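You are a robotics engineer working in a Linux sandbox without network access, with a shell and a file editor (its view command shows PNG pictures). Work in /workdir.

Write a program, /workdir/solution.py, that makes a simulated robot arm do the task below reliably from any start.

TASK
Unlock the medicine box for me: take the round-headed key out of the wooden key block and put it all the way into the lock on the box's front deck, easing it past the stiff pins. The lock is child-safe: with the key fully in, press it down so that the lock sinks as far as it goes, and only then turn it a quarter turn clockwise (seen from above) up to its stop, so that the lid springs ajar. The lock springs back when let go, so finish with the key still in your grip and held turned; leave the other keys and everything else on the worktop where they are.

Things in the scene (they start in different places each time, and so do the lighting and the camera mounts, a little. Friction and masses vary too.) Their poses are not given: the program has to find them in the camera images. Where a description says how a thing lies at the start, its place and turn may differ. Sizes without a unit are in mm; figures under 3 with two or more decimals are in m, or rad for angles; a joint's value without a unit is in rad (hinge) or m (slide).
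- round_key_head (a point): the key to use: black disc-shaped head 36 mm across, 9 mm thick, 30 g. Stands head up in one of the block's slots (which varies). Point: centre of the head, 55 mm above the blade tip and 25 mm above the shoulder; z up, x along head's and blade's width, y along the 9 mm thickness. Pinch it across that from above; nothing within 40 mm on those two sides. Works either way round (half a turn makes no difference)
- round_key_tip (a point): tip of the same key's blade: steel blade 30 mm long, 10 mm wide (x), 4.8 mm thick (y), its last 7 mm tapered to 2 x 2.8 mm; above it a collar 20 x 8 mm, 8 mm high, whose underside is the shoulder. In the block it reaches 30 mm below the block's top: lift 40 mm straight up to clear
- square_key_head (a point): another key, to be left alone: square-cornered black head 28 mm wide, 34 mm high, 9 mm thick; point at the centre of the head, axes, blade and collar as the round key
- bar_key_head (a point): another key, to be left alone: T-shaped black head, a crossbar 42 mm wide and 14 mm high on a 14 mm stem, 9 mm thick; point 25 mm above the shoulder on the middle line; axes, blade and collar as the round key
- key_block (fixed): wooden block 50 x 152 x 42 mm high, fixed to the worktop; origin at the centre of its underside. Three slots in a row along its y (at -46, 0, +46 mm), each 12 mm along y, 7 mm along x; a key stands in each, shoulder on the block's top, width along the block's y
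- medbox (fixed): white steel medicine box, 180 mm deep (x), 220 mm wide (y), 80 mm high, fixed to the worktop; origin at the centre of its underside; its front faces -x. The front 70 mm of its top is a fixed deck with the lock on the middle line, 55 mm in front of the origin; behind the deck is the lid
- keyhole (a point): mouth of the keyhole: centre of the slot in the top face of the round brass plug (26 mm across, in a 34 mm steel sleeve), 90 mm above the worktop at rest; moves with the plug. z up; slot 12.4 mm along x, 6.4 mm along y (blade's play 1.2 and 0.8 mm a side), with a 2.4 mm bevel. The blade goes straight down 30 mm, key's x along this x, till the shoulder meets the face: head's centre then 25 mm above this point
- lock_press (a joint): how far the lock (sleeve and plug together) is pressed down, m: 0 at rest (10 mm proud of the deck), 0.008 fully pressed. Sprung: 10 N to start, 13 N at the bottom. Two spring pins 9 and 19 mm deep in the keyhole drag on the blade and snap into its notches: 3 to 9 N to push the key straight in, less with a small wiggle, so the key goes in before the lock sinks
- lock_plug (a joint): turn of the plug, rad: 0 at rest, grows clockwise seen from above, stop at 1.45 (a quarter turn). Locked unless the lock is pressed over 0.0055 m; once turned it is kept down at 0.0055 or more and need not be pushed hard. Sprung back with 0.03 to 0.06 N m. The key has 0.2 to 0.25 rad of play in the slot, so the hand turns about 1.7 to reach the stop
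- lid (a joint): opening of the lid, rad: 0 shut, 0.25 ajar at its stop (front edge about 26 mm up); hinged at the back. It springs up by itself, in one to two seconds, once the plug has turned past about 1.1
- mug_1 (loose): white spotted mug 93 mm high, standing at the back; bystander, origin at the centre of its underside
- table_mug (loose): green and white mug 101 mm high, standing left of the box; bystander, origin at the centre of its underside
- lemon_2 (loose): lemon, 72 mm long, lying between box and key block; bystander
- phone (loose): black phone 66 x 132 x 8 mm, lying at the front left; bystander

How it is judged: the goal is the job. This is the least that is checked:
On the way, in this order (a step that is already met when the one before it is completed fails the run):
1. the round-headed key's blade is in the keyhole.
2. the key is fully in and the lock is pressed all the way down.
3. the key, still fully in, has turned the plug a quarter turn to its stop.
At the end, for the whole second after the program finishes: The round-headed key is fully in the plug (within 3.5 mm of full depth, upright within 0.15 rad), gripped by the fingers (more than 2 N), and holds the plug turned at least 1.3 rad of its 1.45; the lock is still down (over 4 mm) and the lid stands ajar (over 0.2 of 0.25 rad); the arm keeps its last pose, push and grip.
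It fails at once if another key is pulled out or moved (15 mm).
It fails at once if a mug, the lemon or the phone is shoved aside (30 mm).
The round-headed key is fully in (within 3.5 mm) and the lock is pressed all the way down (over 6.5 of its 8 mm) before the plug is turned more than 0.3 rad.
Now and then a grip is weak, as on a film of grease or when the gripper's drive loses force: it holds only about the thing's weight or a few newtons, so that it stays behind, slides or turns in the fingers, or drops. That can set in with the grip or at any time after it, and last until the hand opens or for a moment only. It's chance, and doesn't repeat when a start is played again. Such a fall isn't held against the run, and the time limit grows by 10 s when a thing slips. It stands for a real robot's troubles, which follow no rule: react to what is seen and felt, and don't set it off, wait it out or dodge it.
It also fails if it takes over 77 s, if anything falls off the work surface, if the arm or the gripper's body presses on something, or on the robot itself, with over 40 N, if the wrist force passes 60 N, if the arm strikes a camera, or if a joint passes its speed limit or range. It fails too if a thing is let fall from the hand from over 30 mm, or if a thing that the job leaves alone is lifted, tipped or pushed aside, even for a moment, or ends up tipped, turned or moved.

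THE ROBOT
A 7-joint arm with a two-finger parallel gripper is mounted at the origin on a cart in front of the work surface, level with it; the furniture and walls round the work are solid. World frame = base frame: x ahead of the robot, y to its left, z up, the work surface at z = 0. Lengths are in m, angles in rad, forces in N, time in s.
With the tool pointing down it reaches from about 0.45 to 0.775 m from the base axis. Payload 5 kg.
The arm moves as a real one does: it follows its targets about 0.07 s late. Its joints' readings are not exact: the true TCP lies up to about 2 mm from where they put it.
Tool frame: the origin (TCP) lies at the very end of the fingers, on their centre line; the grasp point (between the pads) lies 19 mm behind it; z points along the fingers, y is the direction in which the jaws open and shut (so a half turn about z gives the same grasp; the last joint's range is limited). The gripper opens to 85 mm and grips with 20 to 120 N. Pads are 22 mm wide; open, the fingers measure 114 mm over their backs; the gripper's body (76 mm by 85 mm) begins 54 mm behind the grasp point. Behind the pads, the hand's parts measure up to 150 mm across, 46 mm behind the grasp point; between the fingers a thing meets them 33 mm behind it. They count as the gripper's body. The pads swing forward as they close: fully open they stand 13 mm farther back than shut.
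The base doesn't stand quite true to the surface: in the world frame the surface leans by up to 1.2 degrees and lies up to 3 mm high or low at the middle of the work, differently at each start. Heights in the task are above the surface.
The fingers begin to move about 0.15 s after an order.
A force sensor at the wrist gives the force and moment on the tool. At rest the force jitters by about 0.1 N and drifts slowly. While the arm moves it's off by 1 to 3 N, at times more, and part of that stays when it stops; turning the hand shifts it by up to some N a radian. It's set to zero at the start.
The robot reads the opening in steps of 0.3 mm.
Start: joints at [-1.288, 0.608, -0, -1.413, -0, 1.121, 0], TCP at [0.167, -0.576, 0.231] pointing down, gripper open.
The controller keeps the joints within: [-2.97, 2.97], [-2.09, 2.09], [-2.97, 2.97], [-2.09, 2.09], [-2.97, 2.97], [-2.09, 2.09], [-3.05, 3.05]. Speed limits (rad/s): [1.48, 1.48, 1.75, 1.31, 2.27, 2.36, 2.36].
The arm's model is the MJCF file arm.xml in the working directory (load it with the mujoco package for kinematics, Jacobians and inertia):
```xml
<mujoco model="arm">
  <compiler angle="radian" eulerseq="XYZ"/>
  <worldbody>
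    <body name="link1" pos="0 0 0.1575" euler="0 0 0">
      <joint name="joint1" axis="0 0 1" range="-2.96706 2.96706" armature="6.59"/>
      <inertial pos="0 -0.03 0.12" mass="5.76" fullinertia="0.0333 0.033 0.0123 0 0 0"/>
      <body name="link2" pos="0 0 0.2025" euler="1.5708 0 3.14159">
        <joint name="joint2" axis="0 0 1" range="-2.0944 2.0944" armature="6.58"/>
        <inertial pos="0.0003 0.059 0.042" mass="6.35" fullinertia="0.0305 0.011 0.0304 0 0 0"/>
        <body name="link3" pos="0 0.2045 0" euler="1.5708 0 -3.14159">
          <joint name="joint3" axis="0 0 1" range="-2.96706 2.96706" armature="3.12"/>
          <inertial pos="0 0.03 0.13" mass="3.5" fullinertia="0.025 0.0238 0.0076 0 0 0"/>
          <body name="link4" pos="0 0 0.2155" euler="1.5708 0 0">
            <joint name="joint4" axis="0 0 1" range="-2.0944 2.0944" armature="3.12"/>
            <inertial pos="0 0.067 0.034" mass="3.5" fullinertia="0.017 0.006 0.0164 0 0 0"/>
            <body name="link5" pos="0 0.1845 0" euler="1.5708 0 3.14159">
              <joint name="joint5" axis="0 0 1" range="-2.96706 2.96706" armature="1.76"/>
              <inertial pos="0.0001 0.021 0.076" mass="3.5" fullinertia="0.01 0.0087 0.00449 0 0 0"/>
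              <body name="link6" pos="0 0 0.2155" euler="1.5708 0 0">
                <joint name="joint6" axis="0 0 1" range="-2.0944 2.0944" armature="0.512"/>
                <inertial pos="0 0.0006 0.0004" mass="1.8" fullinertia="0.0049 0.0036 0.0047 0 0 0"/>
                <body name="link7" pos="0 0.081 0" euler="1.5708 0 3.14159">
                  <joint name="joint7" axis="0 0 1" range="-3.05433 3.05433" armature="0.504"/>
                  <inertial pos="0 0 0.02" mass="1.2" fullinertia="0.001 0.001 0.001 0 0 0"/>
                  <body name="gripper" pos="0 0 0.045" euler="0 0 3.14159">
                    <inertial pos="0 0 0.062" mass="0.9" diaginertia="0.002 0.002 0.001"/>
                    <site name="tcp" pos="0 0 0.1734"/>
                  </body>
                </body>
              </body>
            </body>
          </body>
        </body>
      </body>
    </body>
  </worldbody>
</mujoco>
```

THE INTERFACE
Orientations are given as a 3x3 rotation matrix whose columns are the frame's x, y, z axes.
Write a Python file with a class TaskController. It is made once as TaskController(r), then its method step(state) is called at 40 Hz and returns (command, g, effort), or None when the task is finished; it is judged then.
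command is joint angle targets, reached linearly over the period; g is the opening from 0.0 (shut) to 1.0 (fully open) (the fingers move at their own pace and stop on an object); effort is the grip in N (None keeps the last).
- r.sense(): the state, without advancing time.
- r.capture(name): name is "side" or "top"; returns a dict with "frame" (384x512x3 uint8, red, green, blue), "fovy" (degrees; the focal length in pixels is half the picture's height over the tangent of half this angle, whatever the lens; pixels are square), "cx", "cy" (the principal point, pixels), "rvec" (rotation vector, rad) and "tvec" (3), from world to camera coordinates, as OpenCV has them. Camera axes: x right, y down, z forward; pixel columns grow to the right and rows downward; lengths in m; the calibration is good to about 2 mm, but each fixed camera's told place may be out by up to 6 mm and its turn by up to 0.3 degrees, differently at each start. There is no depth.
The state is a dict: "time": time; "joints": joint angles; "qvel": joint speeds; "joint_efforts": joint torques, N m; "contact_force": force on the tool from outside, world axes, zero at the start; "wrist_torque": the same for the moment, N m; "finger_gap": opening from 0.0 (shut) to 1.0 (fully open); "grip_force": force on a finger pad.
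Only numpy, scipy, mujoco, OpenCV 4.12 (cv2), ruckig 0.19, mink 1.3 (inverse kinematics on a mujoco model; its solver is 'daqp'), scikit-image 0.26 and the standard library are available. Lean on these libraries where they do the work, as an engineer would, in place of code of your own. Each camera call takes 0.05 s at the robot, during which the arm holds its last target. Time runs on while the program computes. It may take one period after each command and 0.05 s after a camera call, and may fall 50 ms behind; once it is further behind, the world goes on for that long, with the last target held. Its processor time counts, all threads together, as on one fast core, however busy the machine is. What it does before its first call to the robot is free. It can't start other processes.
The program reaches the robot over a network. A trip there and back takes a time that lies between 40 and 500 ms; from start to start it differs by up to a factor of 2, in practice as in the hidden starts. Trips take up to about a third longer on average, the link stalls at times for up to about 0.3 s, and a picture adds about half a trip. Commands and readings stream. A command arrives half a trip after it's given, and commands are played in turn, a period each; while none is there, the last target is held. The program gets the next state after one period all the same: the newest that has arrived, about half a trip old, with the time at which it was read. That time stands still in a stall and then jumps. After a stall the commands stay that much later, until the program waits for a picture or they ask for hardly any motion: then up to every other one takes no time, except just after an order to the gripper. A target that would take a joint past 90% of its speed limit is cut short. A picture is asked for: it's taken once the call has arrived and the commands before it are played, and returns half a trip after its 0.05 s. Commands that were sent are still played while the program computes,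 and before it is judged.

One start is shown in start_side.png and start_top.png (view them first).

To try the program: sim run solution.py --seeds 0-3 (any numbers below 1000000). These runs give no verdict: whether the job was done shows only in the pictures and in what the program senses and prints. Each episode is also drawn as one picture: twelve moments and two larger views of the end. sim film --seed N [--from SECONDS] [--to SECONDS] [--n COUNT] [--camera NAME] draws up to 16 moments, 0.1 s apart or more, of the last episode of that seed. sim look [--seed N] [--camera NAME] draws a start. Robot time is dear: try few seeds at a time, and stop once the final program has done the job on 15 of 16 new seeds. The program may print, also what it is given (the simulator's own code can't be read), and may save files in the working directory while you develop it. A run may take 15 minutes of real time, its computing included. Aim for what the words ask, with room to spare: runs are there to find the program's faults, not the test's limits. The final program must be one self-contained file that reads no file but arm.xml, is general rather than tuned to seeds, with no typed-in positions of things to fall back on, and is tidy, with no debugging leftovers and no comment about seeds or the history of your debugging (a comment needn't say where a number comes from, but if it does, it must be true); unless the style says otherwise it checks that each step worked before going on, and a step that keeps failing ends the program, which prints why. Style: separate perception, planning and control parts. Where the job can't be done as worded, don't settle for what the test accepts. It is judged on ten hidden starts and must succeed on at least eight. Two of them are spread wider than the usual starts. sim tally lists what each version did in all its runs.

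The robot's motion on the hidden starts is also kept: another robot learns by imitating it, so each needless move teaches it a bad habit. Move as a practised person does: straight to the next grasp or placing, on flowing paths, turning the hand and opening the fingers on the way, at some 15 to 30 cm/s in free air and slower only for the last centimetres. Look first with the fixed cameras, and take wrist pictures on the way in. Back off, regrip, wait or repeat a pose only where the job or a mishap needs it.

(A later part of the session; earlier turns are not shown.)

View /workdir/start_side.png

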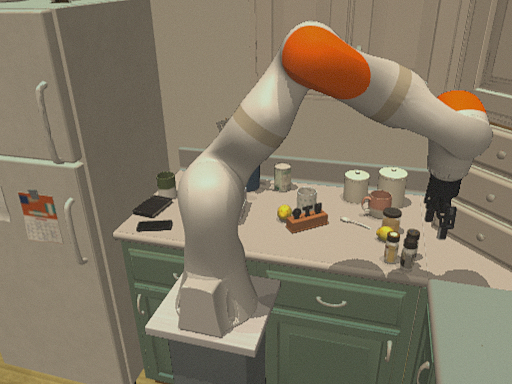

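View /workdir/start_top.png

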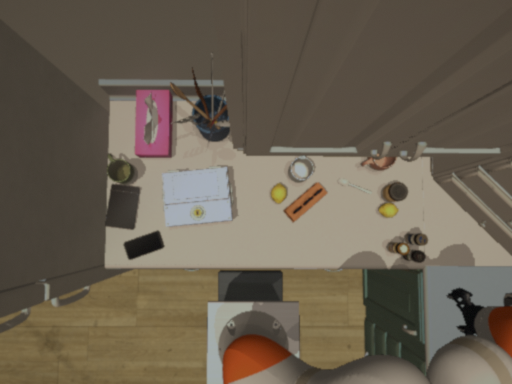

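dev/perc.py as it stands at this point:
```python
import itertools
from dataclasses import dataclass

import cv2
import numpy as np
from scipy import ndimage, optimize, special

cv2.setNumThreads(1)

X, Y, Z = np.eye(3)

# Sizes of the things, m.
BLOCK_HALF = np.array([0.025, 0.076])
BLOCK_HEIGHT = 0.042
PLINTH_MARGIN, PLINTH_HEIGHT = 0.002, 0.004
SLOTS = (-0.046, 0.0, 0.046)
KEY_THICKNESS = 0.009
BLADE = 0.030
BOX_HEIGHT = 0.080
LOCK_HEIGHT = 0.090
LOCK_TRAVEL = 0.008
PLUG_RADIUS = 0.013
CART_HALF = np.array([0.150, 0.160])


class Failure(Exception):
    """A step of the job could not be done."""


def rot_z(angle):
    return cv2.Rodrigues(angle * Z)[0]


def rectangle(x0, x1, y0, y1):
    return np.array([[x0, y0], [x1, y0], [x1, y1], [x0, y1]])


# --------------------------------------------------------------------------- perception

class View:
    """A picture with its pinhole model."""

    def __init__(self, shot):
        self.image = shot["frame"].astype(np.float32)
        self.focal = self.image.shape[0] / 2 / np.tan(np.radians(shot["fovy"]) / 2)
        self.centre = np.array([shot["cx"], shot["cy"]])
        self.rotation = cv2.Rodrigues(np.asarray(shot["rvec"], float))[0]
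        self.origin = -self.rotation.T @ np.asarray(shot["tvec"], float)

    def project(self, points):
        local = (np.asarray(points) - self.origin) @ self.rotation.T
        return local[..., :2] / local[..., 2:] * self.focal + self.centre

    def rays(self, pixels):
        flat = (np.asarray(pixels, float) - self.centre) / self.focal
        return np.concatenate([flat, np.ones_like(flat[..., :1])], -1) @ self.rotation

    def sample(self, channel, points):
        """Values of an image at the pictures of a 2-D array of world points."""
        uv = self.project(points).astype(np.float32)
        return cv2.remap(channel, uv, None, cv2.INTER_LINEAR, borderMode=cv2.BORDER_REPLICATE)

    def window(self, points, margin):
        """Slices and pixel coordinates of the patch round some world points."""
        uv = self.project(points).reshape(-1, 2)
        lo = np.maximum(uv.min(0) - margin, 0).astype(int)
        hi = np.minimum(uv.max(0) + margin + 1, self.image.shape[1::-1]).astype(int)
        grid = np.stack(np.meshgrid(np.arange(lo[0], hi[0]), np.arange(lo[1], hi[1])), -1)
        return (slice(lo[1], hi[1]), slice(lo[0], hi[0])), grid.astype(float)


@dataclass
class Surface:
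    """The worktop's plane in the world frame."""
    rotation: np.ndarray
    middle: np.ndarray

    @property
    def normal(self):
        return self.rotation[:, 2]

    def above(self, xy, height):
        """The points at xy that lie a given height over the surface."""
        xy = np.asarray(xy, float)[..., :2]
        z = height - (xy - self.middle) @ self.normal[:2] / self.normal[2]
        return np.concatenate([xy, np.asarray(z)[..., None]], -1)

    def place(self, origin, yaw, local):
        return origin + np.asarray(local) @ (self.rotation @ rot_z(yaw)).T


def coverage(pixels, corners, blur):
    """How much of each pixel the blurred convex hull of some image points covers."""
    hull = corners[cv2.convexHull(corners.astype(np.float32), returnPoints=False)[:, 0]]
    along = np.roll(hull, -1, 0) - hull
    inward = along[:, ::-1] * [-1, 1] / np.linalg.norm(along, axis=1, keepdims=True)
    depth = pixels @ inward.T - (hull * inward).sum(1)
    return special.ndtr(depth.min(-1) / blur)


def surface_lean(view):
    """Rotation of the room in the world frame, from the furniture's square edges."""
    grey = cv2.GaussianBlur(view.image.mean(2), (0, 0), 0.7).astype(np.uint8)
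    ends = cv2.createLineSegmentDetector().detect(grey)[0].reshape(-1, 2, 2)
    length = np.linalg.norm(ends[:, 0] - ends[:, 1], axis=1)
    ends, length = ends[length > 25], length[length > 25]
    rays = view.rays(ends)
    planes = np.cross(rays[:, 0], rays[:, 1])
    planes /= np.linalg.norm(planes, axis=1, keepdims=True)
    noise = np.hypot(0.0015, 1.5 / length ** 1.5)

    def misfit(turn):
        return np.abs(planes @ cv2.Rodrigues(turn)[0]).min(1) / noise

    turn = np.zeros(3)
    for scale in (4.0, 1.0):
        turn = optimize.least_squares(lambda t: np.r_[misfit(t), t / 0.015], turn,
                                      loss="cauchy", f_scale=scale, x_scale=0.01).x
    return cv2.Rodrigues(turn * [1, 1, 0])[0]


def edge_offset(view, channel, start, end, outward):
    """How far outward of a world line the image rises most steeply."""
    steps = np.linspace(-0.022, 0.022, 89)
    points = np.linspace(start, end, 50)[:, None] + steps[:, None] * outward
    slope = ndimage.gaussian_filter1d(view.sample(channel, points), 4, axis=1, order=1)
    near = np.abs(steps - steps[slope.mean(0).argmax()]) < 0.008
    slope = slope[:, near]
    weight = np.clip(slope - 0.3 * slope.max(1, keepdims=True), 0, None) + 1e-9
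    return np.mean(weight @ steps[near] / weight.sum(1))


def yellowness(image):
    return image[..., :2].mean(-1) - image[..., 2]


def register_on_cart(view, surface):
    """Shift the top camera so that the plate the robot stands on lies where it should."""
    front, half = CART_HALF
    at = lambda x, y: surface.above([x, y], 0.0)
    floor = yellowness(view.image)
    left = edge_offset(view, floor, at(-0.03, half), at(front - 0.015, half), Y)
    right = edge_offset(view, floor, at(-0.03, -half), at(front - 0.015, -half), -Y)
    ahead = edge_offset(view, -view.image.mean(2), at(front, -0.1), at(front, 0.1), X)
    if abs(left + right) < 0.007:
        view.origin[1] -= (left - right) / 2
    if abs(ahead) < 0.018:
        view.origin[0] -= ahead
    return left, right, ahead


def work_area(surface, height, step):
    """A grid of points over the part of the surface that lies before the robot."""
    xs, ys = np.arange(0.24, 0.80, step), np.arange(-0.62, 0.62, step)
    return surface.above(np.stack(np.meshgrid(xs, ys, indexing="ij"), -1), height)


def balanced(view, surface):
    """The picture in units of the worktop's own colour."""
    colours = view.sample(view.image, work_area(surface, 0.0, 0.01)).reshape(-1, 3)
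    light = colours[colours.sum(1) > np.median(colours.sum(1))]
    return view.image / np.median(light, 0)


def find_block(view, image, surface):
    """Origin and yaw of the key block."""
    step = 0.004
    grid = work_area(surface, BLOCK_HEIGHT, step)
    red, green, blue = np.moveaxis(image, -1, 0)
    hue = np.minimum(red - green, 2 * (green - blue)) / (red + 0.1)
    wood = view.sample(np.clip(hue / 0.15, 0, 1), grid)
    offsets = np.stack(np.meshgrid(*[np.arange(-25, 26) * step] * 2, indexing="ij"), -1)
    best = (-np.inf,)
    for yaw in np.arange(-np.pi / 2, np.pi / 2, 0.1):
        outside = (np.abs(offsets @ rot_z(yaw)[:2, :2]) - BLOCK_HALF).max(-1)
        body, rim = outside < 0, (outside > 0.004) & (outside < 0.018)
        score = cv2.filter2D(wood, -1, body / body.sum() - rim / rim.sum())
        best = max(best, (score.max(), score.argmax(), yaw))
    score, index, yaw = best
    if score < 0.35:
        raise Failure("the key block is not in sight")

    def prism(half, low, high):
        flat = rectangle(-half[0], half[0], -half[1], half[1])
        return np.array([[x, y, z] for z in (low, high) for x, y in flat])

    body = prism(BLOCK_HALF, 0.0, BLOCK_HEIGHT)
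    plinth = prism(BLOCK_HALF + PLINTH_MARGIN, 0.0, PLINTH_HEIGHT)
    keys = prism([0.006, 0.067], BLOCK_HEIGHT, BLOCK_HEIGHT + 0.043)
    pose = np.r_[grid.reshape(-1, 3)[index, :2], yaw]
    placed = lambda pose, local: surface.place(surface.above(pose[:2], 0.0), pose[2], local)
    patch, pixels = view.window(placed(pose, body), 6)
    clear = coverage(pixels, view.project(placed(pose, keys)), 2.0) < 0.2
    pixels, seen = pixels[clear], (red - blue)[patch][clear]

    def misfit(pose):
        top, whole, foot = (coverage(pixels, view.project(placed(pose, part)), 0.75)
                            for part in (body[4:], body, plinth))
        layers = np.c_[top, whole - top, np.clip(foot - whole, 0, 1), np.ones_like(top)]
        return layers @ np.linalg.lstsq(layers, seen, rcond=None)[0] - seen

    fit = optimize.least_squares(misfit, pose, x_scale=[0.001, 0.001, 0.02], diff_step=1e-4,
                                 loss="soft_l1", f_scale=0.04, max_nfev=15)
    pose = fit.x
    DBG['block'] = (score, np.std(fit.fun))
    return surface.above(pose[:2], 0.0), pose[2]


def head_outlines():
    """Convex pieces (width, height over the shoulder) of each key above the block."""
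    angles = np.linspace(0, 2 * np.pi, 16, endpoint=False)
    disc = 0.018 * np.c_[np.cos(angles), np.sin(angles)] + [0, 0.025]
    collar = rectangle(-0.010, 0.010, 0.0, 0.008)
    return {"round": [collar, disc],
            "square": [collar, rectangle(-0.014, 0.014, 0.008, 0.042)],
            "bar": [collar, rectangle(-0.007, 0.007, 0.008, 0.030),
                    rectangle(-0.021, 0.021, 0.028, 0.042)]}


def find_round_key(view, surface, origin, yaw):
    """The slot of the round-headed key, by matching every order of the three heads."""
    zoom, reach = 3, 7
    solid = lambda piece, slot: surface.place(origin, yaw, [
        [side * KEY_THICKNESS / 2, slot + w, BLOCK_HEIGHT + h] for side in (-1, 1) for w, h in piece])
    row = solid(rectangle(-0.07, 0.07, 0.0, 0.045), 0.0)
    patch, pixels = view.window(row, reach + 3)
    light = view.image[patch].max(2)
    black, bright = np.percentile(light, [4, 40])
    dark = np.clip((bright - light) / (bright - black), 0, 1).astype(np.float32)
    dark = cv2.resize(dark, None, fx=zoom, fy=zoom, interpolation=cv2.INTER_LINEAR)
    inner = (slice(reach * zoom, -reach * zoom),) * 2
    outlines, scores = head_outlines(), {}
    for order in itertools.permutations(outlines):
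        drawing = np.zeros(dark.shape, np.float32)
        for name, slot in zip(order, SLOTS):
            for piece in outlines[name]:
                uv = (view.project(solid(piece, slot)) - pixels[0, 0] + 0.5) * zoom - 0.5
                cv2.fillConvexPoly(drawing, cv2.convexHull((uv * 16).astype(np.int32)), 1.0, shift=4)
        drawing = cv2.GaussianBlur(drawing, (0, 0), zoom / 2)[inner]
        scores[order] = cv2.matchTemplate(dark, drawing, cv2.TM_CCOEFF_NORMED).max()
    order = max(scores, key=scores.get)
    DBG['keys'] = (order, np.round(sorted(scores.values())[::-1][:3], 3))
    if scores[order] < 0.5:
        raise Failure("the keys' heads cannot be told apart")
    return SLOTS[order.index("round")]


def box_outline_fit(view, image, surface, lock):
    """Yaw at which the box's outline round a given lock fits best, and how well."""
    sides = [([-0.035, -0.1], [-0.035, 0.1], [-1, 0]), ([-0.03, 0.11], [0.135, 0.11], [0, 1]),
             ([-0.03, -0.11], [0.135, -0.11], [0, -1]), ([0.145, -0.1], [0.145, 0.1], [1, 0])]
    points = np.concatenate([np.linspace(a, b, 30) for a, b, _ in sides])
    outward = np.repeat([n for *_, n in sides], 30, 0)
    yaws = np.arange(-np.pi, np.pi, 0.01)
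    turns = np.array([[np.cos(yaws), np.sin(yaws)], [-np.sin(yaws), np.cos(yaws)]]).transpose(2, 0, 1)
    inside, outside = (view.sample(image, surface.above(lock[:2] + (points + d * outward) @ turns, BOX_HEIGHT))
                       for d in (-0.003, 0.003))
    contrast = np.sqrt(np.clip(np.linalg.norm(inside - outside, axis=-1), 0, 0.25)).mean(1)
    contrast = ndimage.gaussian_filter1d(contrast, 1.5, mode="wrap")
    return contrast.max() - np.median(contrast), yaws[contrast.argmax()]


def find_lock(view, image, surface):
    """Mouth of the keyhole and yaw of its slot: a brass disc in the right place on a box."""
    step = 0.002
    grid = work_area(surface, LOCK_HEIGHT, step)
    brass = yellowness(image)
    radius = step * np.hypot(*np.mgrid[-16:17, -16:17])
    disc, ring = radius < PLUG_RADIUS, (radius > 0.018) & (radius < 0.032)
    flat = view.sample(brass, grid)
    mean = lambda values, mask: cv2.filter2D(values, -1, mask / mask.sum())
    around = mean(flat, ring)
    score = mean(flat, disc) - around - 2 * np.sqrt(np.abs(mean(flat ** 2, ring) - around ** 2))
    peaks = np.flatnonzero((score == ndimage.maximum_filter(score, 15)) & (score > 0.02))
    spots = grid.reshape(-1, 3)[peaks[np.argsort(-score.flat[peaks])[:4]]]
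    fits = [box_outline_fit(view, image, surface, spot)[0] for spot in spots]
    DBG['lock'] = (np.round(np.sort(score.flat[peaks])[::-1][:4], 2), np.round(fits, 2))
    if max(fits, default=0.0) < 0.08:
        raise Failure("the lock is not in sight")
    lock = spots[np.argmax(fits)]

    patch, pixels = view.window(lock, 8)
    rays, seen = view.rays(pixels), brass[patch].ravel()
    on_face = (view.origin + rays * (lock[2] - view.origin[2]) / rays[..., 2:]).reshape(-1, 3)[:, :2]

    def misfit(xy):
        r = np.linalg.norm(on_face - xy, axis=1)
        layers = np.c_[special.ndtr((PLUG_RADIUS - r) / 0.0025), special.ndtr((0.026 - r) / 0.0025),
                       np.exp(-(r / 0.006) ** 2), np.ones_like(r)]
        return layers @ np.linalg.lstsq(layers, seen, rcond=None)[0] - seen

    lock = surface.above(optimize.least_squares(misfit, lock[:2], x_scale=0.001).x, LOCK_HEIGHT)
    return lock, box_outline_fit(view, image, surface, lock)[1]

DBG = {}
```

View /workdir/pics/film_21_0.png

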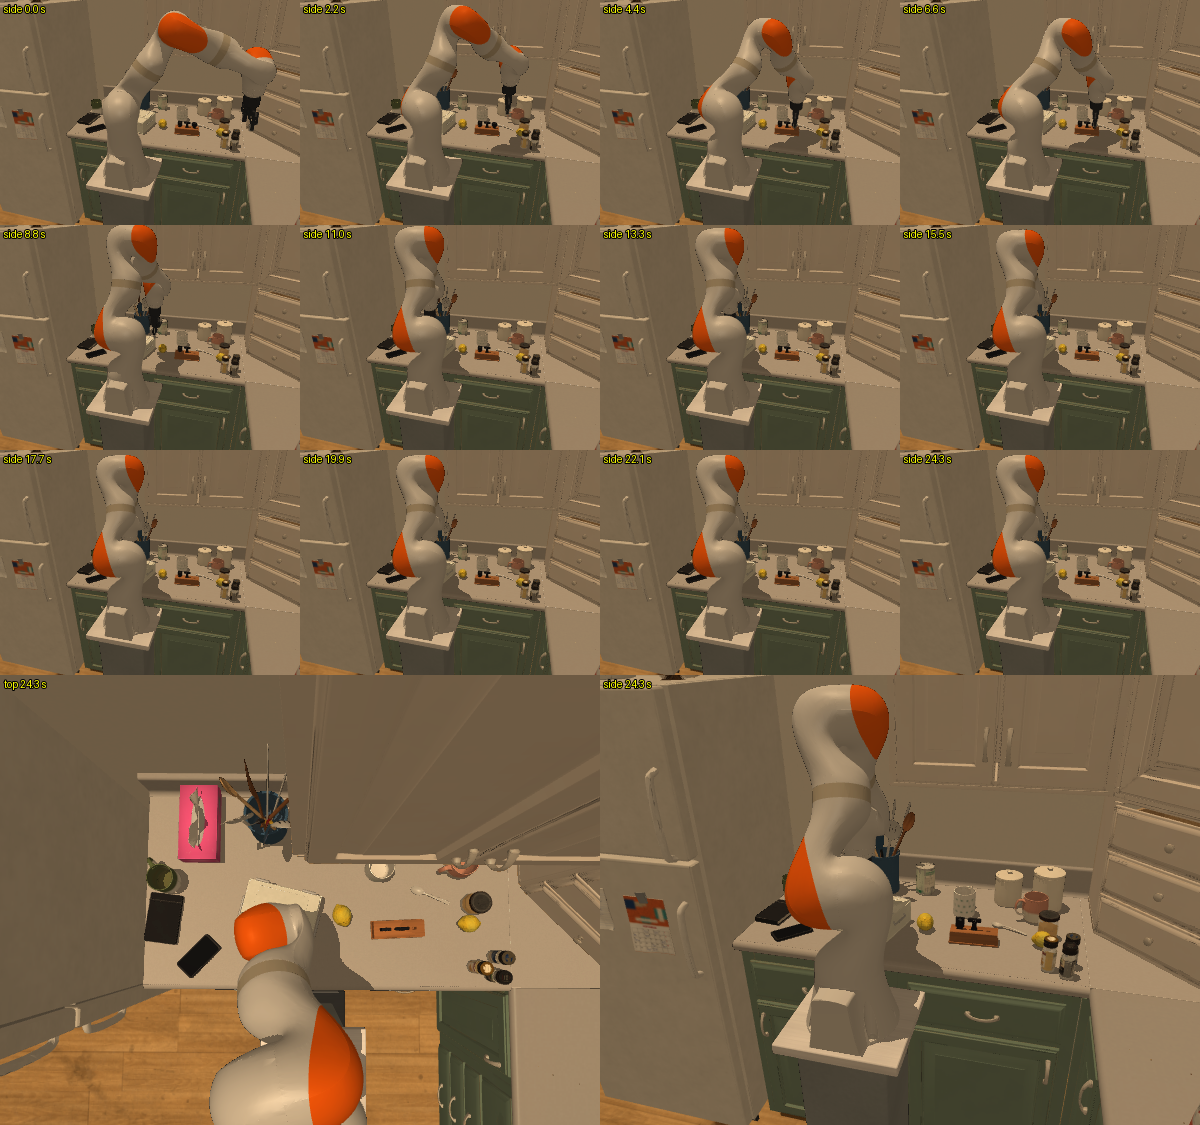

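```bash
cd /workdir; sim film --seed 0 --from 18 --to 24 --n 4 --camera foo; sim film --seed 0 --from 18 --to 23 --n 4 --camera top
cat > dev/heads.py <<'E'
import sys;sys.path.insert(0,'dev')
from perc import *
import glob,pickle
acc={k:[] for k in('round','square','bar')}
for f in sorted(glob.glob('data/g_*.pkl')):
    d=pickle.load(open(f,'rb'));top=View(d['top'][0]);side=View(d['side'][0])
    S=Surface(surface_lean(side),np.array([.5,0]));register_on_cart(top,S);im=balanced(top,S)
    o,y=find_block(top,im,S);find_round_key(side,S,o,y);order=DBG['keys'][0]
    w,h=np.meshgrid(np.arange(-.11,.11,.0005),np.arange(.075,-.03,-.0005))
    L=side.sample(side.image.max(2),S.place(o,y,np.stack([w*0,w,h+.042],-1)))
    b,br=np.percentile(L,[4,40]);D=np.clip((br-L)/(br-b),0,1).astype('f4')
    T=np.zeros_like(D)
    for n,sl in zip(order,SLOTS):
        for p in head_outlines()[n]: cv2.fillConvexPoly(T,np.c_[(p[:,0]+sl+.11)/.0005,(.075-p[:,1])/.0005].astype('i4'),1)
    r=cv2.matchTemplate(D,T[40:-40,40:-40],cv2.TM_CCOEFF_NORMED);v,u=np.unravel_index(r.argmax(),r.shape)
    D=np.roll(D,(40-v,40-u),(0,1));print((40-v)/2,(40-u)/2,end=' | ')
    for n,sl in zip(order,SLOTS):
        c=int((sl+.11)/.0005);acc[n].append((D[30:180,c-55:c+55],T[30:180,c-55:c+55]))
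out=[]
for n in acc:
    D=np.mean([a for a,b in acc[n]],0);T=np.median([b for a,b in acc[n]],0)
    im=cv2.cvtColor(cv2.resize((255-D*255).astype('u1'),None,fx=4,fy=4),8)
    cv2.drawContours(im,cv2.findContours(cv2.resize(T,None,fx=4,fy=4,interpolation=0).astype('u1'),1,1)[0],-1,(0,0,255));out.append(im)
cv2.imwrite('/tmp/z.png',np.hstack(out))
E
python dev/heads.py
```

View /tmp/z.png

```text
picture: /workdir/pics/part_0_0.png
-2.0 -9.0 | -1.0 -5.5 | 0.0 -9.0 | 5.0 -4.5 | 6.0 2.5 | -3.0 9.0 | -2.0 7.0 | -2.0 4.0 | 1.5 -1.0 | -2.0 -2.5 | 3.0 -3.0 | -8.5 -6.5 | -11.0 -0.5 | -10.0 -10.5 | -2.5 2.0 | 4.5 -10.5 | -3.5 -2.5 | -5.0 -0.5 | 2.5 -5.5 | 8.5 -1.5 | 
refused: cameras: side, top
```

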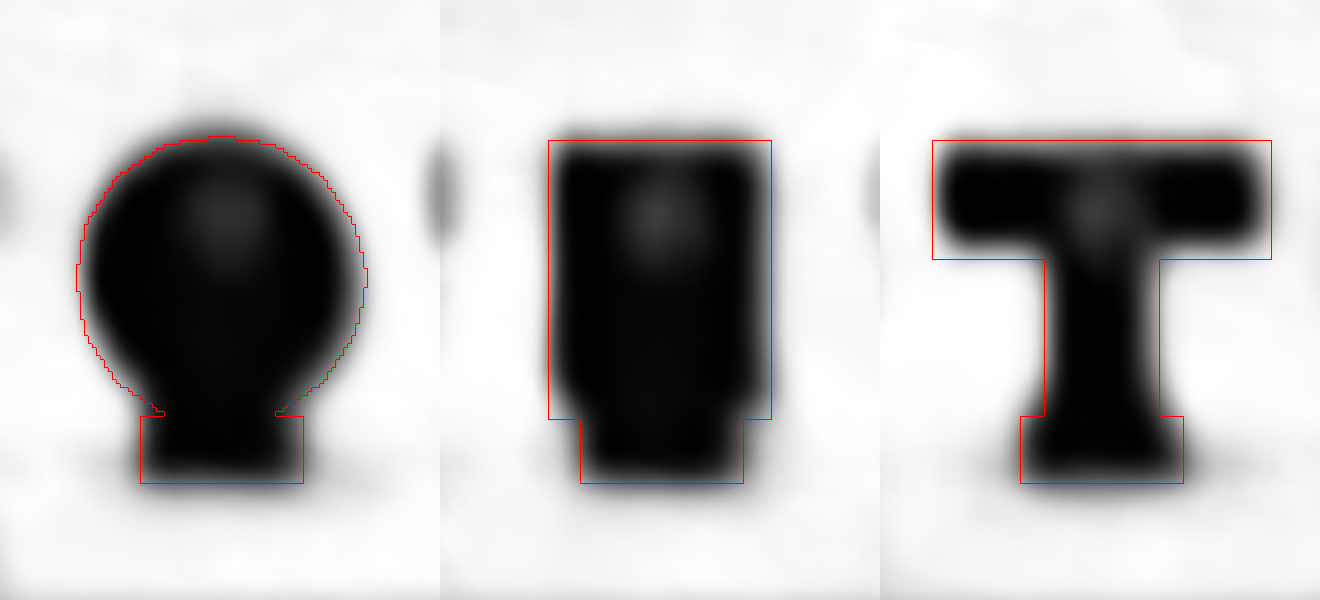

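```bash
cd /workdir; python - <<'E'
s=open('dev/perc.py').read()
perc=s[s.index('# ------------------------'):s.index('DBG = {}')]
import re
perc=re.sub(r"    DBG\[.*\n","",perc).replace("    return left, right, ahead\n","")
perc=perc.replace("""    fit = optimize.least_squares(misfit, pose, x_scale=[0.001, 0.001, 0.02], diff_step=1e-4,
                                 loss="soft_l1", f_scale=0.04, max_nfev=15)
    pose = fit.x
""","""    pose = optimize.least_squares(misfit, pose, x_scale=[0.001, 0.001, 0.02], loss="soft_l1",
                                  f_scale=0.04, xtol=1e-4, max_nfev=15).x
""")
a=perc.index('def find_round_key');b=perc.index('def box_outline_fit')
perc=perc[:a]+'''def match_heads(view, surface, block, yaw, orders):
    """Of some guesses at which head is in which slot (None: empty), the one that looks right."""
    zoom, reach = 3, 6

    def solid(piece, slot):
        return surface.place(block, yaw, [[side * KEY_THICKNESS / 2, slot + w, BLOCK_HEIGHT + h]
                                          for side in (-1, 1) for w, h in piece])

    row = solid(rectangle(-0.072, 0.072, 0.0, 0.049), 0.0)
    patch, pixels = view.window(row, reach + 1)
    light = view.image[patch].max(2)
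    black, bright = np.percentile(light, [3, 35])
    dark = np.clip((bright - light) / (bright - black), 0, 1).astype(np.float32)
    dark = cv2.resize(dark, None, fx=zoom, fy=zoom, interpolation=cv2.INTER_LINEAR)

    def draw(solids):
        drawing = np.zeros(dark.shape, np.float32)
        for corners in solids:
            uv = (view.project(corners) - pixels[0, 0] + 0.5) * zoom - 0.5
            cv2.fillConvexPoly(drawing, cv2.convexHull((uv * 16).astype(np.int32)), 1.0, shift=4)
        return drawing[reach * zoom:-reach * zoom, reach * zoom:-reach * zoom]

    outlines, mask, scores = head_outlines(), draw([row]), {}
    for order in orders:
        heads = draw(solid(piece, slot) for name, slot in zip(order, SLOTS) if name
                     for piece in outlines[name])
        match = cv2.matchTemplate(dark, cv2.GaussianBlur(heads, (0, 0), zoom / 2),
                                  cv2.TM_CCOEFF_NORMED, mask=mask)
        scores[order] = np.nan_to_num(match, posinf=0.0).max()
    order = max(scores, key=scores.get)
    if scores[order] < 0.5:
        raise Failure("the keys' heads cannot be told apart")
    return order


'''+perc[b:]
head='''"""Unlock the medicine box: fetch the round-headed key, push it home, press the lock, turn it.

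Perception finds the things in the two fixed cameras, planning lays out the hand's paths,
and control plays them and feels its way in the lock. Units are m, rad, N and s.
"""
import itertools
from collections import deque
from dataclasses import dataclass

import cv2
import mink
import mujoco
import numpy as np
import ruckig
from scipy import ndimage, optimize, special

cv2.setNumThreads(1)

X, Y, Z = np.eye(3)
PERIOD = 0.025

# Sizes of the things.
BLOCK_HALF = np.array([0.025, 0.076])
BLOCK_HEIGHT = 0.042
PLINTH_MARGIN, PLINTH_HEIGHT = 0.002, 0.004
SLOTS = (-0.046, 0.0, 0.046)
KEY_THICKNESS = 0.009
BLADE = 0.030
BOX_HEIGHT = 0.080
LOCK_HEIGHT = 0.090
LOCK_TRAVEL = 0.008
PLUG_RADIUS = 0.013

# The robot.
CART_HALF = np.array([0.150, 0.160])    # the plate that it stands on, centred on the base
WORK_MIDDLE = np.array([0.5, 0.0])      # about here the surface is level with the base
FULL_OPENING = 0.085
WRIST_RANGE = 3.05


class Failure(Exception):
    """A step of the job could not be done."""


def rot_z(angle):
    return cv2.Rodrigues(angle * Z)[0]


def rectangle(x0, x1, y0, y1):
    return np.array([[x0, y0], [x1, y0], [x1, y1], [x0, y1]])


'''
perc=perc.replace("    middle: np.ndarray\n","").replace("self.middle","WORK_MIDDLE")
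rest='''
@dataclass
class Scene:
    """Where the things of the job are."""
    surface: Surface
    block: np.ndarray
    block_yaw: float
    heads: tuple
    lock: np.ndarray
    lock_yaw: float

    @property
    def shoulder(self):
        """The round key's shoulder, as the key stands in the block."""
        slot = SLOTS[self.heads.index("round")]
        return self.surface.place(self.block, self.block_yaw, [0.0, slot, BLOCK_HEIGHT])


def survey(robot):
    top, side = View(robot.capture("top")), View(robot.capture("side"))
    surface = Surface(surface_lean(side))
    register_on_cart(top, surface)
    image = balanced(top, surface)
    block, block_yaw = find_block(top, image, surface)
    heads = match_heads(side, surface, block, block_yaw, itertools.permutations(head_outlines()))
    return Scene(surface, block, block_yaw, heads, *find_lock(top, image, surface))


def key_is_in_block(robot, scene):
    without = tuple(None if name == "round" else name for name in scene.heads)
    return "round" in match_heads(View(robot.capture("side")), scene.surface, scene.block,
                                  scene.block_yaw, [scene.heads, without])


# --------------------------------------------------------------------------- planning
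# A hand pose is (x, y, z, yaw, lean); lean goes from 0, plumb, to 1, square to the surface.

GRIP_HEIGHT = 0.017         # fingertips over the key's shoulder
REGRIP_HEIGHT = 0.023       # fingertips over the lock's face, on taking hold of a key in it
HOVER = 0.011               # blade tip over the lock's face, where feeling takes over
CRUISE_HEIGHT = 0.165       # fingertips over the surface: the hanging blade clears the mugs
TURN = 1.70                 # of the hand, till the plug meets its stop
FEELING_SPEED = 0.020

# Tried in turn when the blade misses the keyhole: (along, across) the slot.
SEARCH = [(0, 0), (0, 0.005), (0, -0.005), (0.008, 0), (-0.008, 0), (0, 0.010), (0, -0.010),
          (0.008, 0.005), (0.008, -0.005), (-0.008, 0.005), (-0.008, -0.005)]


def hand_pose(position, yaw):
    return np.r_[position, yaw, 1.0]


def progress(length, speed, acceleration, end_speed=0.0):
    """Share of a jerk-limited move that is done after each period."""
    if length < 1e-5:
        return np.ones(1)
    move, trajectory = ruckig.InputParameter(1), ruckig.Trajectory(1)
    move.current_position, move.target_position = [0.0], [length]
    move.target_velocity = [end_speed]
    move.max_velocity, move.max_acceleration, move.max_jerk = [speed], [acceleration], [7 * acceleration]
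    ruckig.Ruckig(1).calculate(move, trajectory)
    times = np.linspace(0, trajectory.duration, int(np.ceil(trajectory.duration / PERIOD)) + 1)[1:]
    return np.array([trajectory.at_time(t)[0][0] for t in times]) / length


def straight(start, goal, speed=0.15, end_speed=0.0):
    """Poses along a line; a radian of turn counts as a tenth of a metre."""
    length = max(np.linalg.norm(goal[:3] - start[:3]), 0.1 * abs(goal[3] - start[3]))
    return start + progress(length, speed, 0.6, end_speed)[:, None] * (goal - start)


def arch(start, goal, surface, rise, fall, end_speed=0.0):
    """Poses of one flowing move: up, round the base's axis at cruising height, and down.

    The first `rise` and the last `fall` metres of it are square to the surface.
    """
    def polar(pose):
        return np.r_[np.hypot(*pose[:2]), np.arctan2(pose[1], pose[0]), pose[2:]]

    def climb(pose):
        return max(surface.above(pose, CRUISE_HEIGHT)[2] - pose[2], 0.0)

    up, down, normal = climb(start), climb(goal), np.r_[surface.normal, 0, 0]
    corners = [polar(p) for p in (start, start + up * normal, goal + down * normal, goal)]
    legs = np.diff(corners, axis=0)
    radius = (corners[1][0] + corners[2][0]) / 2
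    wrist_turn = max(abs(legs[1][3]), abs(legs[1][3] - legs[1][1]))
    across = max(np.linalg.norm(legs[1][:3] * [1, radius, 1]), 0.16 * wrist_turn)
    shares = [progress(up, 0.2, 0.8), progress(across, 0.28, 0.7), progress(down, 0.18, 0.6, end_speed)]
    leave = np.searchsorted(shares[0] * up, rise)
    descend = max(leave + len(shares[1]) - np.searchsorted(shares[2] * down, down - fall), leave)
    ticks = np.arange(max(descend + len(shares[2]), leave + len(shares[1]), len(shares[0])))
    path = corners[0] + sum(np.interp(ticks - begin, np.arange(len(share)), share, left=0.0)[:, None] * leg
                            for begin, share, leg in zip((0, leave, descend), shares, legs))
    return np.c_[path[:, 0] * np.cos(path[:, 1]), path[:, 0] * np.sin(path[:, 1]), path[:, 2:]]


def choose_yaws(scene, yaw):
    """Yaws of the hand at the block and at the lock: least turning within the wrist's range."""
    def reachable(point, yaw):
        return abs(np.arctan2(point[1], point[0]) - yaw) < WRIST_RANGE - 0.05

    halves = np.pi * np.arange(-2, 3)
    options = [(at_block, at_lock)
               for at_block in scene.block_yaw + np.pi / 2 + halves if reachable(scene.shoulder, at_block)
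               for at_lock in scene.lock_yaw + halves
               if reachable(scene.lock, at_lock) and reachable(scene.lock, at_lock - TURN - 0.3)]
    return min(options, key=lambda pair: abs(pair[0] - yaw) + abs(pair[1] - pair[0]))


# --------------------------------------------------------------------------- control

GRIP_FORCE = 60.0
CLEAR_OPENING = 0.034       # of the fingers on their way past the key's head
PRESS_FORCE = 17.0          # more than the lock's spring gives at the bottom
STOP_TORQUE = 0.16          # more than the plug's spring and friction give


class Kinematics:
    """Forward and inverse kinematics, with the elbow kept in the arm's upright plane."""

    def __init__(self):
        self.model = mujoco.MjModel.from_xml_path("arm.xml")
        self.data = mujoco.MjData(self.model)
        self.solution = mink.Configuration(self.model)
        self.tool = mink.FrameTask("tcp", "site", position_cost=1.0, orientation_cost=0.5)
        self.elbow = mink.PostureTask(self.model, cost=0.1 * np.eye(7)[2])
        self.elbow.set_target(np.zeros(7))
        self.limits = [mink.ConfigurationLimit(self.model, min_distance_from_limits=0.02)]

    def forward(self, joints):
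        """The hand's position and yaw."""
        self.data.qpos[:] = joints
        mujoco.mj_kinematics(self.model, self.data)
        site = self.data.site("tcp")
        return site.xpos.copy(), np.arctan2(site.xmat[3], site.xmat[0])

    def inverse(self, position, rotation):
        self.tool.set_target(mink.SE3.from_rotation_and_translation(mink.SO3.from_matrix(rotation), position))
        for _ in range(3):
            step = mink.solve_ik(self.solution, [self.tool, self.elbow], 1.0, "daqp", 1e-8, limits=self.limits)
            self.solution.integrate_inplace(step, 1.0)
        return self.solution.q.copy()


class Touch:
    """The load on the key, as the wrist sensor tells it once its offset is taken off.

    Part of the offset turns with the hand; that part is fitted to readings taken in free air.
    """
    LEVER = 0.22    # from the sensor to the key's blade

    def __init__(self):
        self.free = []
        self.turning = self.fixed = np.zeros(3, complex)
        self.push = self.twist = 0.0
        self.sideways = np.zeros(2)

    def update(self, state, yaw):
        moment = state["wrist_torque"]
        self.phase = np.exp(1j * yaw)
        self.reading = np.array([complex(*moment[:2]), state["contact_force"][2], moment[2]])
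        tipping, push, twist = self.reading - self.turning * self.phase - self.fixed
        self.sideways = np.array([-tipping.imag, tipping.real]) / self.LEVER
        self.push, self.twist = push.real, twist.real

    def tare(self):
        """Take the newest reading as one made in free air."""
        self.free.append(np.r_[self.phase, self.reading])
        phases, readings = np.array(self.free)[:, 0], np.array(self.free)[:, 1:]
        spread = phases - phases.mean()
        self.turning = np.array([np.vdot(spread, readings[:, 0]) / (np.vdot(spread, spread) + 0.5), 0, 0])
        rest = readings[-12:] - phases[-12:, None] * self.turning
        self.fixed = np.median(rest.real, 0) + 1j * np.median(rest.imag, 0)


class Hand:
    """What the hand senses and what it is told to do."""

    def __init__(self, kinematics, surface, state):
        self.kinematics, self.touch = kinematics, Touch()
        self.lean = cv2.Rodrigues(surface.rotation)[0]
        kinematics.solution.update(np.array(state["joints"]))
        self.target = np.r_[(*kinematics.forward(state["joints"]), 0.0)]
        self.opening = CLEAR_OPENING
        self.time = -np.inf
        self.sense(state)

    def sense(self, state):
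        self.fresh, self.time = state["time"] > self.time, state["time"]
        self.position, yaw = self.kinematics.forward(state["joints"])
        self.yaw = yaw + 2 * np.pi * np.round((self.target[3] - yaw) / (2 * np.pi))
        self.gap, self.squeeze = state["finger_gap"] * FULL_OPENING, state["grip_force"]
        self.touch.update(state, self.yaw)

    def command(self):
        rotation = cv2.Rodrigues(self.lean * self.target[4])[0] @ rot_z(self.target[3]) @ np.diag([1, -1, -1])
        return self.kinematics.inverse(self.target[:3], rotation), self.opening / FULL_OPENING, GRIP_FORCE

    @property
    def empty(self):
        return self.gap < KEY_THICKNESS / 2

    @property
    def holding(self):
        return not self.empty and self.gap < KEY_THICKNESS + 0.002 and self.squeeze > GRIP_FORCE / 2

    def give_way(self):
        """Move the target sideways towards where the key would be free of load.

        That place is reckoned from the measured position, so a late reading cannot overshoot it.
        """
        load = np.linalg.norm(self.touch.sideways)
        if load > 1.0:
            direction = self.touch.sideways / load
            ahead = (self.position - self.target[:3])[:2] @ direction + 0.00010 * (load - 1.0)
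            self.target[:2] += direction * np.clip(0.25 * ahead, 0.0, 0.015 * PERIOD)


class Job:
    """The steps of the job. Each is a generator that yields once a period."""

    def __init__(self, robot, scene, hand):
        self.robot, self.scene, self.hand, self.touch = robot, scene, hand, hand.touch
        self.surface, self.up = scene.surface, scene.surface.normal
        self.block_yaw, self.lock_yaw = choose_yaws(scene, hand.target[3])

    def run(self):
        yield from self.fetch_key()
        misses = iter(SEARCH[1:])
        for _ in range(len(SEARCH) + 4):
            held_at = yield from self.press_home()
            if held_at is not None and held_at > GRIP_HEIGHT + 0.018:
                yield from self.try_beside(next(misses, None))
            elif held_at is None or held_at > REGRIP_HEIGHT + 0.005 or not (yield from self.turn()):
                yield from self.regrip()
            else:
                return
        raise Failure("the key cannot be pressed home and turned")

    def over_lock(self, position):
        return (position - self.scene.lock) @ self.up

    def follow(self, path):
        for pose in path:
            self.hand.target = pose.copy()
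            yield

    def wait_until(self, done, patience):
        for _ in range(int(patience / PERIOD)):
            if done():
                return True
            yield
        return False

    def fetch_key(self):
        hand = self.hand
        grasp = hand_pose(self.scene.shoulder + GRIP_HEIGHT * self.up, self.block_yaw)
        for _ in range(4):
            path = arch(hand.target, grasp, self.surface, rise=0.0, fall=0.040)
            for tick, _ in enumerate(self.follow(path)):
                self.touch.tare()
                if tick >= len(path) - 4:
                    hand.opening = 0.0
                yield
            yield from self.close_on_key()
            if (yield from self.carry()):
                return
            print("The key is not in the fingers; looking for it.")
            hand.opening = CLEAR_OPENING
            if not key_is_in_block(self.robot, self.scene):
                raise Failure("the key has been dropped")
        raise Failure("the key cannot be lifted out of the block")

    def close_on_key(self):
        """Shut the fingers and let the key centre the hand; a feeble grip is taken anew."""
        hand = self.hand
        for _ in range(3):
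            hand.opening = 0.0
            for _ in range(int(1.5 / PERIOD)):
                if hand.gap > KEY_THICKNESS + 0.012:
                    self.touch.tare()
                hand.give_way()
                if hand.empty or hand.holding and np.linalg.norm(self.touch.sideways) < 3.0:
                    return
                yield
            if hand.holding:
                return
            print("The grip is feeble; taking it anew.")
            yield from self.let_go()
        raise Failure("the fingers do not close firmly on the key")

    def let_go(self):
        self.hand.opening = KEY_THICKNESS + 0.014
        if not (yield from self.wait_until(lambda: self.hand.gap > KEY_THICKNESS + 0.008, 2.0)):
            raise Failure("the fingers do not open")

    def carry(self):
        """Draw the key out and bring it over the keyhole; False if it leaves the fingers."""
        hand = self.hand
        hover = hand_pose(self.scene.lock + (GRIP_HEIGHT + BLADE + HOVER) * self.up, self.lock_yaw)
        path = arch(hand.target, hover, self.surface, rise=0.045, fall=0.004, end_speed=FEELING_SPEED)
        for _ in self.follow(path):
            if hand.empty:
                return False
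            if (hand.position - self.scene.shoulder) @ self.up > GRIP_HEIGHT + BLADE + 0.010:
                self.touch.tare()
            yield
        return True

    def press_home(self):
        """Push down till the lock is felt at the bottom of its travel.

        Returns how high the fingertips then are over the lock's face, or None if they have
        slid down the key. Wherever the push is less than the lock's spring, the lock still has
        its travel ahead: the target goes no farther than that, however late the readings are,
        and from there on it creeps.
        """
        hand, touch = self.hand, self.touch
        clear = GRIP_HEIGHT + BLADE + 0.005
        safe = min(self.over_lock(hand.target[:3]), clear) - LOCK_TRAVEL
        speed, slid = 0.0 if hand.at_rest else FEELING_SPEED, 0
        for _ in range(int(15.0 / PERIOD)):
            height, aim = self.over_lock(hand.position), self.over_lock(hand.target[:3])
            if hand.empty:
                raise Failure("the key has been dropped")
            if height > clear:
                touch.tare()
            if touch.push > PRESS_FORCE:
                self.bottom = height
                return height + LOCK_TRAVEL
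            if height < 0.0:
                return None
            safe = min(safe, height - np.clip((10.5 - touch.push) / 375, 0.0, LOCK_TRAVEL - 0.0005))
            creep = 0.002 if height - aim < 0.0009 else 0.0
            ease = np.interp(np.linalg.norm(touch.sideways), [4.0, 12.0], [1.0, 0.25])
            wanted = np.clip((aim - max(safe, -0.002)) / 0.08, creep, FEELING_SPEED * ease)
            speed = min(wanted, speed + 0.004)
            hand.target[:3] -= speed * PERIOD * self.up
            if height < clear:
                hand.give_way()
            yield
        raise Failure("the key does not go down")

    def try_beside(self, offset):
        """Lift the blade off the lock's face and bring it over the next place to try."""
        if offset is None:
            raise Failure("the blade does not find the keyhole")
        print("The blade has missed the keyhole; trying beside it.")
        hand = self.hand
        height = self.bottom + LOCK_TRAVEL + 0.003
        lifted = hand.target + np.r_[(height - self.over_lock(hand.target[:3])) * self.up, 0, 0]
        beside = self.surface.place(self.scene.lock, self.scene.lock_yaw, [*offset, height])
        yield from self.follow(straight(hand.target, lifted))
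        yield from self.follow(straight(hand.target, hand_pose(beside, self.lock_yaw)))
        yield from self.wait_until(lambda: np.linalg.norm(hand.position - beside) < 0.001, 1.0)

    def regrip(self):
        """Let go of the key as it stands in the lock and take a fresh hold on its head."""
        print("The key has slipped in the fingers; gripping it anew.")
        hand = self.hand
        if self.lock_yaw - hand.target[3] > 0.01:
            yield from self.follow(straight(hand.target, hand_pose(hand.target[:3], self.lock_yaw)))
        yield from self.let_go()
        above = hand.target[:3] + (REGRIP_HEIGHT - self.over_lock(hand.target[:3])) * self.up
        yield from self.follow(straight(hand.target, hand_pose(above, self.lock_yaw)))
        yield from self.wait_until(lambda: np.linalg.norm(hand.position - above) < 0.002, 1.0)
        yield from self.close_on_key()

    def keep_pressed(self):
        """Hold the lock on its bottom with a light push, and stay centred on the plug."""
        hand = self.hand
        aim = self.over_lock(hand.target[:3])
        eased = self.over_lock(hand.position) - 0.0003 + (self.touch.push - PRESS_FORCE) / 55000
        hand.target[:3] += 0.1 * (max(eased, self.bottom - 0.0006) - aim) * self.up
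        hand.give_way()

    def turn(self):
        """Turn the key to the plug's stop and hold it while the lid rises; False if it slips."""
        hand, touch = self.hand, self.touch
        brisk = (TURN - 0.05) * progress(TURN - 0.05, 1.4, 4.0, end_speed=0.4)
        angles = np.r_[brisk, np.arange(brisk[-1], TURN + 0.3, 0.4 * PERIOD)[1:]]
        released = None
        for angle in angles:
            turned = self.lock_yaw - hand.yaw
            if released is None and turned > TURN - 0.3:
                released = hand.time
            if turned < TURN - 0.2 and touch.twist > 3 * STOP_TORQUE:
                return False
            if turned > TURN - 0.1 and touch.twist > STOP_TORQUE:
                break
            hand.target[3] = self.lock_yaw - angle
            self.keep_pressed()
            yield
        while released is None or hand.time < released + 2.2:
            self.keep_pressed()
            yield
        return hand.holding and touch.twist > STOP_TORQUE / 2


class TaskController:
    def __init__(self, robot):
        kinematics = Kinematics()
        self.steps = None
        try:
            scene = survey(robot)
            self.hand = Hand(kinematics, scene.surface, robot.sense())
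            self.job = Job(robot, scene, self.hand)
            self.steps = self.job.run()
        except Failure as failure:
            print(f"Stopped: {failure}.")

    def step(self, state):
        if self.steps is None:
            return None
        self.hand.sense(state)
        try:
            next(self.steps)
            return self.hand.command()
        except StopIteration:
            print("The key is in the lock, pressed down and held turned against the stop.")
        except Failure as failure:
            print(f"Stopped: {failure}.")
        return None
'''
rest=rest.replace("speed, slid = 0.0 if hand.at_rest else FEELING_SPEED, 0","speed = FEELING_SPEED")
open('solution.py','w').write(head+perc+rest)
E
cat > dev/wrap.py <<'E'

import pickle as _pk
_Base = TaskController
class _R:
    def __init__(s, r): s.r = r; s.shots = []
    def sense(s): return s.r.sense()
    def capture(s, n):
        c = s.r.capture(n); s.shots.append((n, c)); return c
class TaskController(_Base):
    def __init__(s, r):
        s.R = _R(r); s.log = []; super().__init__(s.R); s.marks = []
    def tag(s):
        g = s.steps; t = ''
        while g is not None and hasattr(g, 'gi_code'):
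            if g.gi_code.co_name not in ('follow', 'wait_until'): t = g.gi_code.co_name
            g = g.gi_yieldfrom
        return t
    def tamper(s, out, st): return out
    def step(s, st):
        out = super().step(st)
        if s.steps is None: return None
        h = s.hand; sc = s.job.scene; T = h.touch
        if out is not None:
            t = s.tag(); out = s.tamper(out, st)
            s.log.append(dict(st, tag=t, x=h.target.copy(), p=h.position, yaw=h.yaw, q=out[0], h=s.job.over_lock(h.position), side=T.sideways, push=T.push, twist=T.twist, g=out[1]))
            return out
        k = int(abs(s.R.shots[0][1]['tvec'][0]) * 1e7)
        s.R.capture('top'); s.R.capture('side')
        _pk.dump((s.log, s.R.shots, dict(lock=sc.lock, ly=sc.lock_yaw, sh=sc.shoulder, by=sc.block_yaw, n=sc.surface.normal, heads=sc.heads, hy=s.job.lock_yaw)), open(f'data/r_{k}.pkl', 'wb'))
        L = s.log; seg = []
        for l in L:
            if not seg or seg[-1][0] != l['tag']: seg.append([l['tag'], l['time'], 0, 0, 0])
            seg[-1][2] = max(seg[-1][2], l['push']); seg[-1][3] = max(seg[-1][3], np.linalg.norm(l['side'])); seg[-1][4] = max(seg[-1][4], l['twist'])
        print(k, ' '.join(f"{a}@{b:.1f}[{c:.0f},{d:.0f},{e:.2f}]" for a, b, c, d, e in seg))
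        def off(p, o, y): return np.round((p - o) @ sc.surface.rotation @ rot_z(y) * 1e3, 1)
        c = [l for l in L if l['tag'] == 'carry']; p = [l for l in L if l['tag'] == 'press_home']
        print('block', np.round(sc.shoulder, 3), round(sc.block_yaw, 2), 'lock', np.round(sc.lock, 3), round(sc.lock_yaw, 2), 'grasp', c and off(c[0]['x'][:3], sc.shoulder, sc.block_yaw), 'in', p and off(p[-1]['p'], sc.lock, sc.lock_yaw),
              'end', off(L[-1]['p'], sc.lock, sc.lock_yaw), f"turn {s.job.lock_yaw - h.yaw:.2f} tw {T.twist:.2f} push {T.push:.1f} side {np.round(T.sideways,1)} gap {h.gap*1e3:.1f} sq {h.squeeze:.0f}")
E
cat > dev/show.py <<'E'
import pickle,sys,numpy as np
np.set_printoptions(linewidth=220,precision=1,suppress=True,sign=' ',floatmode='fixed')
log,_,I=pickle.load(open(f'data/r_{sys.argv[1]}.pkl','rb'));k=int(sys.argv[2]);tags=sys.argv[3:]
for i,l in enumerate(log):
    if i%k==0 and (not tags or l['tag'] in tags): print(f"{l['time']:5.2f} {l['tag'][:6]:6s}",l['x'][:3]*1e3,(l['p']-l['x'][:3])*1e3,f"h {l['h']*1e3:.1f} {I['hy']-l['yaw']:.2f}",l['side'],f"{l['push']:.1f} {l['twist']:.2f} | {l['g']*85:.0f} {l['finger_gap']*85:.1f} {l['grip_force']:.0f}")
E
cat > dev/off.py <<'E'
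import sys;sys.path.insert(0,'.')
from solution import *
import glob,pickle,time
class R:
    def __init__(s,d): s.d=d
    def capture(s,n): return s.d[n][0]
q0=np.array([-1.288,.6078,0,-1.4132,0,1.1205,0]);lim=np.array([1.48,1.48,1.75,1.31,2.27,2.36,2.36])
for f in sorted(glob.glob('data/g_*.pkl')):
    t=time.process_time();sc=survey(R(pickle.load(open(f,'rb'))));t=time.process_time()-t
    h=Hand(Kinematics(),sc.surface,dict(time=0,joints=q0,finger_gap=1,grip_force=0,wrist_torque=np.zeros(3),contact_force=np.zeros(3)))
    a,b=choose_yaws(sc,h.target[3]);n=sc.surface.normal
    p1=arch(h.target,hand_pose(sc.shoulder+GRIP_HEIGHT*n,a),sc.surface,0,.04);p2=arch(p1[-1],hand_pose(sc.lock+.058*n,b),sc.surface,.045,.004,.02)
    Q=[];e=0
    for p in np.r_[p1,p2]:
        h.target=p;Q.append(h.command()[0]);e=max(e,np.linalg.norm(h.kinematics.forward(Q[-1])[0]-p[:3]))
    Q=np.array(Q);v=abs(np.diff(Q,axis=0))/PERIOD/lim
    d=np.linalg.norm(p2[:,:2]-p2[0,:2],axis=1);near=np.hypot(p1[:,0]-.33,p1[:,1]+.52)<.1
    print(f[7:-4].ljust(7),f'{t:.2f}',''.join(k[0] for k in sc.heads),round(a,2),round(b,2),len(p1)/40,len(p2)/40,v.max(0).round(2),f'err {e*1e3:.2f} q4 {Q[:,3].min():.2f} lift@10mm {(p2[np.argmax(d>.01),2]-p2[0,2])*1e3:.0f}',p1[near,2].min() if near.any() else None)
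E
python dev/off.py
```

```text
121596  0.31 rsb -1.66 -0.19 2.6 2.8 [0.38 0.26 0.   0.21 0.01 0.18 0.31] err 0.00 q4 -1.85 lift@10mm 89 0.19769266096161583
139740  0.37 sbr -1.72 -0.13 2.85 2.2 [0.38 0.24 0.   0.17 0.01 0.17 0.38] err 0.00 q4 -1.96 lift@10mm 89 0.19793583250455427
247696  0.29 rsb -1.61 -0.04 2.65 2.325 [0.4  0.26 0.   0.23 0.01 0.19 0.3 ] err 0.00 q4 -1.98 lift@10mm 89 0.19934921564978966
274014  0.30 bsr -1.77 -0.23 2.575 2.4 [0.41 0.28 0.   0.27 0.   0.2  0.34] err 0.00 q4 -1.96 lift@10mm 89 0.19954612202968663
327304  0.28 rbs -1.0 -0.07 2.975 2.2 [0.31 0.24 0.   0.38 0.   0.15 0.16] err 0.00 q4 -1.99 lift@10mm 85 0.2000617744175934
345523  0.24 srb -1.27 0.15 2.725 2.45 [0.39 0.26 0.   0.21 0.   0.19 0.21] err 0.00 q4 -1.90 lift@10mm 89 0.20086128813355764
353231  0.24 rbs -1.75 0.22 2.575 2.8 [0.34 0.21 0.   0.09 0.01 0.16 0.33] err 0.00 q4 -1.73 lift@10mm 89 0.19233618112843198
367716  0.25 brs -1.85 0.05 2.8 2.3 [0.4  0.26 0.   0.17 0.01 0.18 0.41] err 0.00 q4 -2.05 lift@10mm 89 0.20003340625963542
380654  0.24 brs -1.77 -0.1 2.225 2.7 [0.42 0.28 0.   0.35 0.01 0.21 0.36] err 0.00 q4 -1.96 lift@10mm 89 0.19078687871156505
388334  0.24 bsr -1.73 -0.21 2.5 2.5 [0.37 0.24 0.   0.17 0.   0.17 0.33] err 0.00 q4 -1.90 lift@10mm 89 0.19376953145408954
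405384  0.26 rbs -1.5 -0.22 2.625 2.8 [0.39 0.27 0.   0.22 0.01 0.19 0.26] err 0.00 q4 -1.88 lift@10mm 93 0.196398398571801
419047  0.24 rbs -1.52 -0.25 2.5 2.65 [0.37 0.23 0.   0.16 0.   0.17 0.27] err 0.00 q4 -1.96 lift@10mm 89 0.18872424497726759
419326  0.23 rbs -1.64 -0.05 2.3 2.525 [0.38 0.24 0.   0.19 0.01 0.18 0.31] err 0.00 q4 -1.93 lift@10mm 89 0.18405967135435536
420582  0.25 rsb -1.77 -0.11 1.975 3.6 [0.36 0.25 0.   0.3  0.01 0.19 0.42] err 0.00 q4 -1.81 lift@10mm 89 0.18215282059865742
451704  0.33 bsr -1.48 -0.06 2.475 2.7 [0.38 0.26 0.   0.22 0.01 0.19 0.26] err 0.00 q4 -1.85 lift@10mm 89 0.19286818889257848
466762  0.36 sbr -1.83 -0.21 2.825 2.575 [0.37 0.24 0.   0.14 0.01 0.17 0.33] err 0.00 q4 -1.87 lift@10mm 89 0.19714898093344235
479386  0.37 rbs -1.63 0.18 2.575 2.525 [0.4  0.28 0.   0.28 0.   0.2  0.31] err 0.00 q4 -1.97 lift@10mm 89 0.19975972236153666
491105  0.37 brs -2.24 -0.12 2.675 2.7 [0.36 0.23 0.   0.14 0.01 0.17 0.45] err 0.00 q4 -1.80 lift@10mm 89 0.19574591331592842
494665  0.33 srb -1.48 -0.21 2.4 2.6 [0.42 0.28 0.   0.3  0.01 0.2  0.26] err 0.00 q4 -2.01 lift@10mm 89 0.19453325950995187
84623   0.37 rbs -1.68 -0.04 2.05 3.025 [0.37 0.22 0.   0.16 0.   0.17 0.36] err 0.00 q4 -2.01 lift@10mm 85 0.17037498108198118
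```

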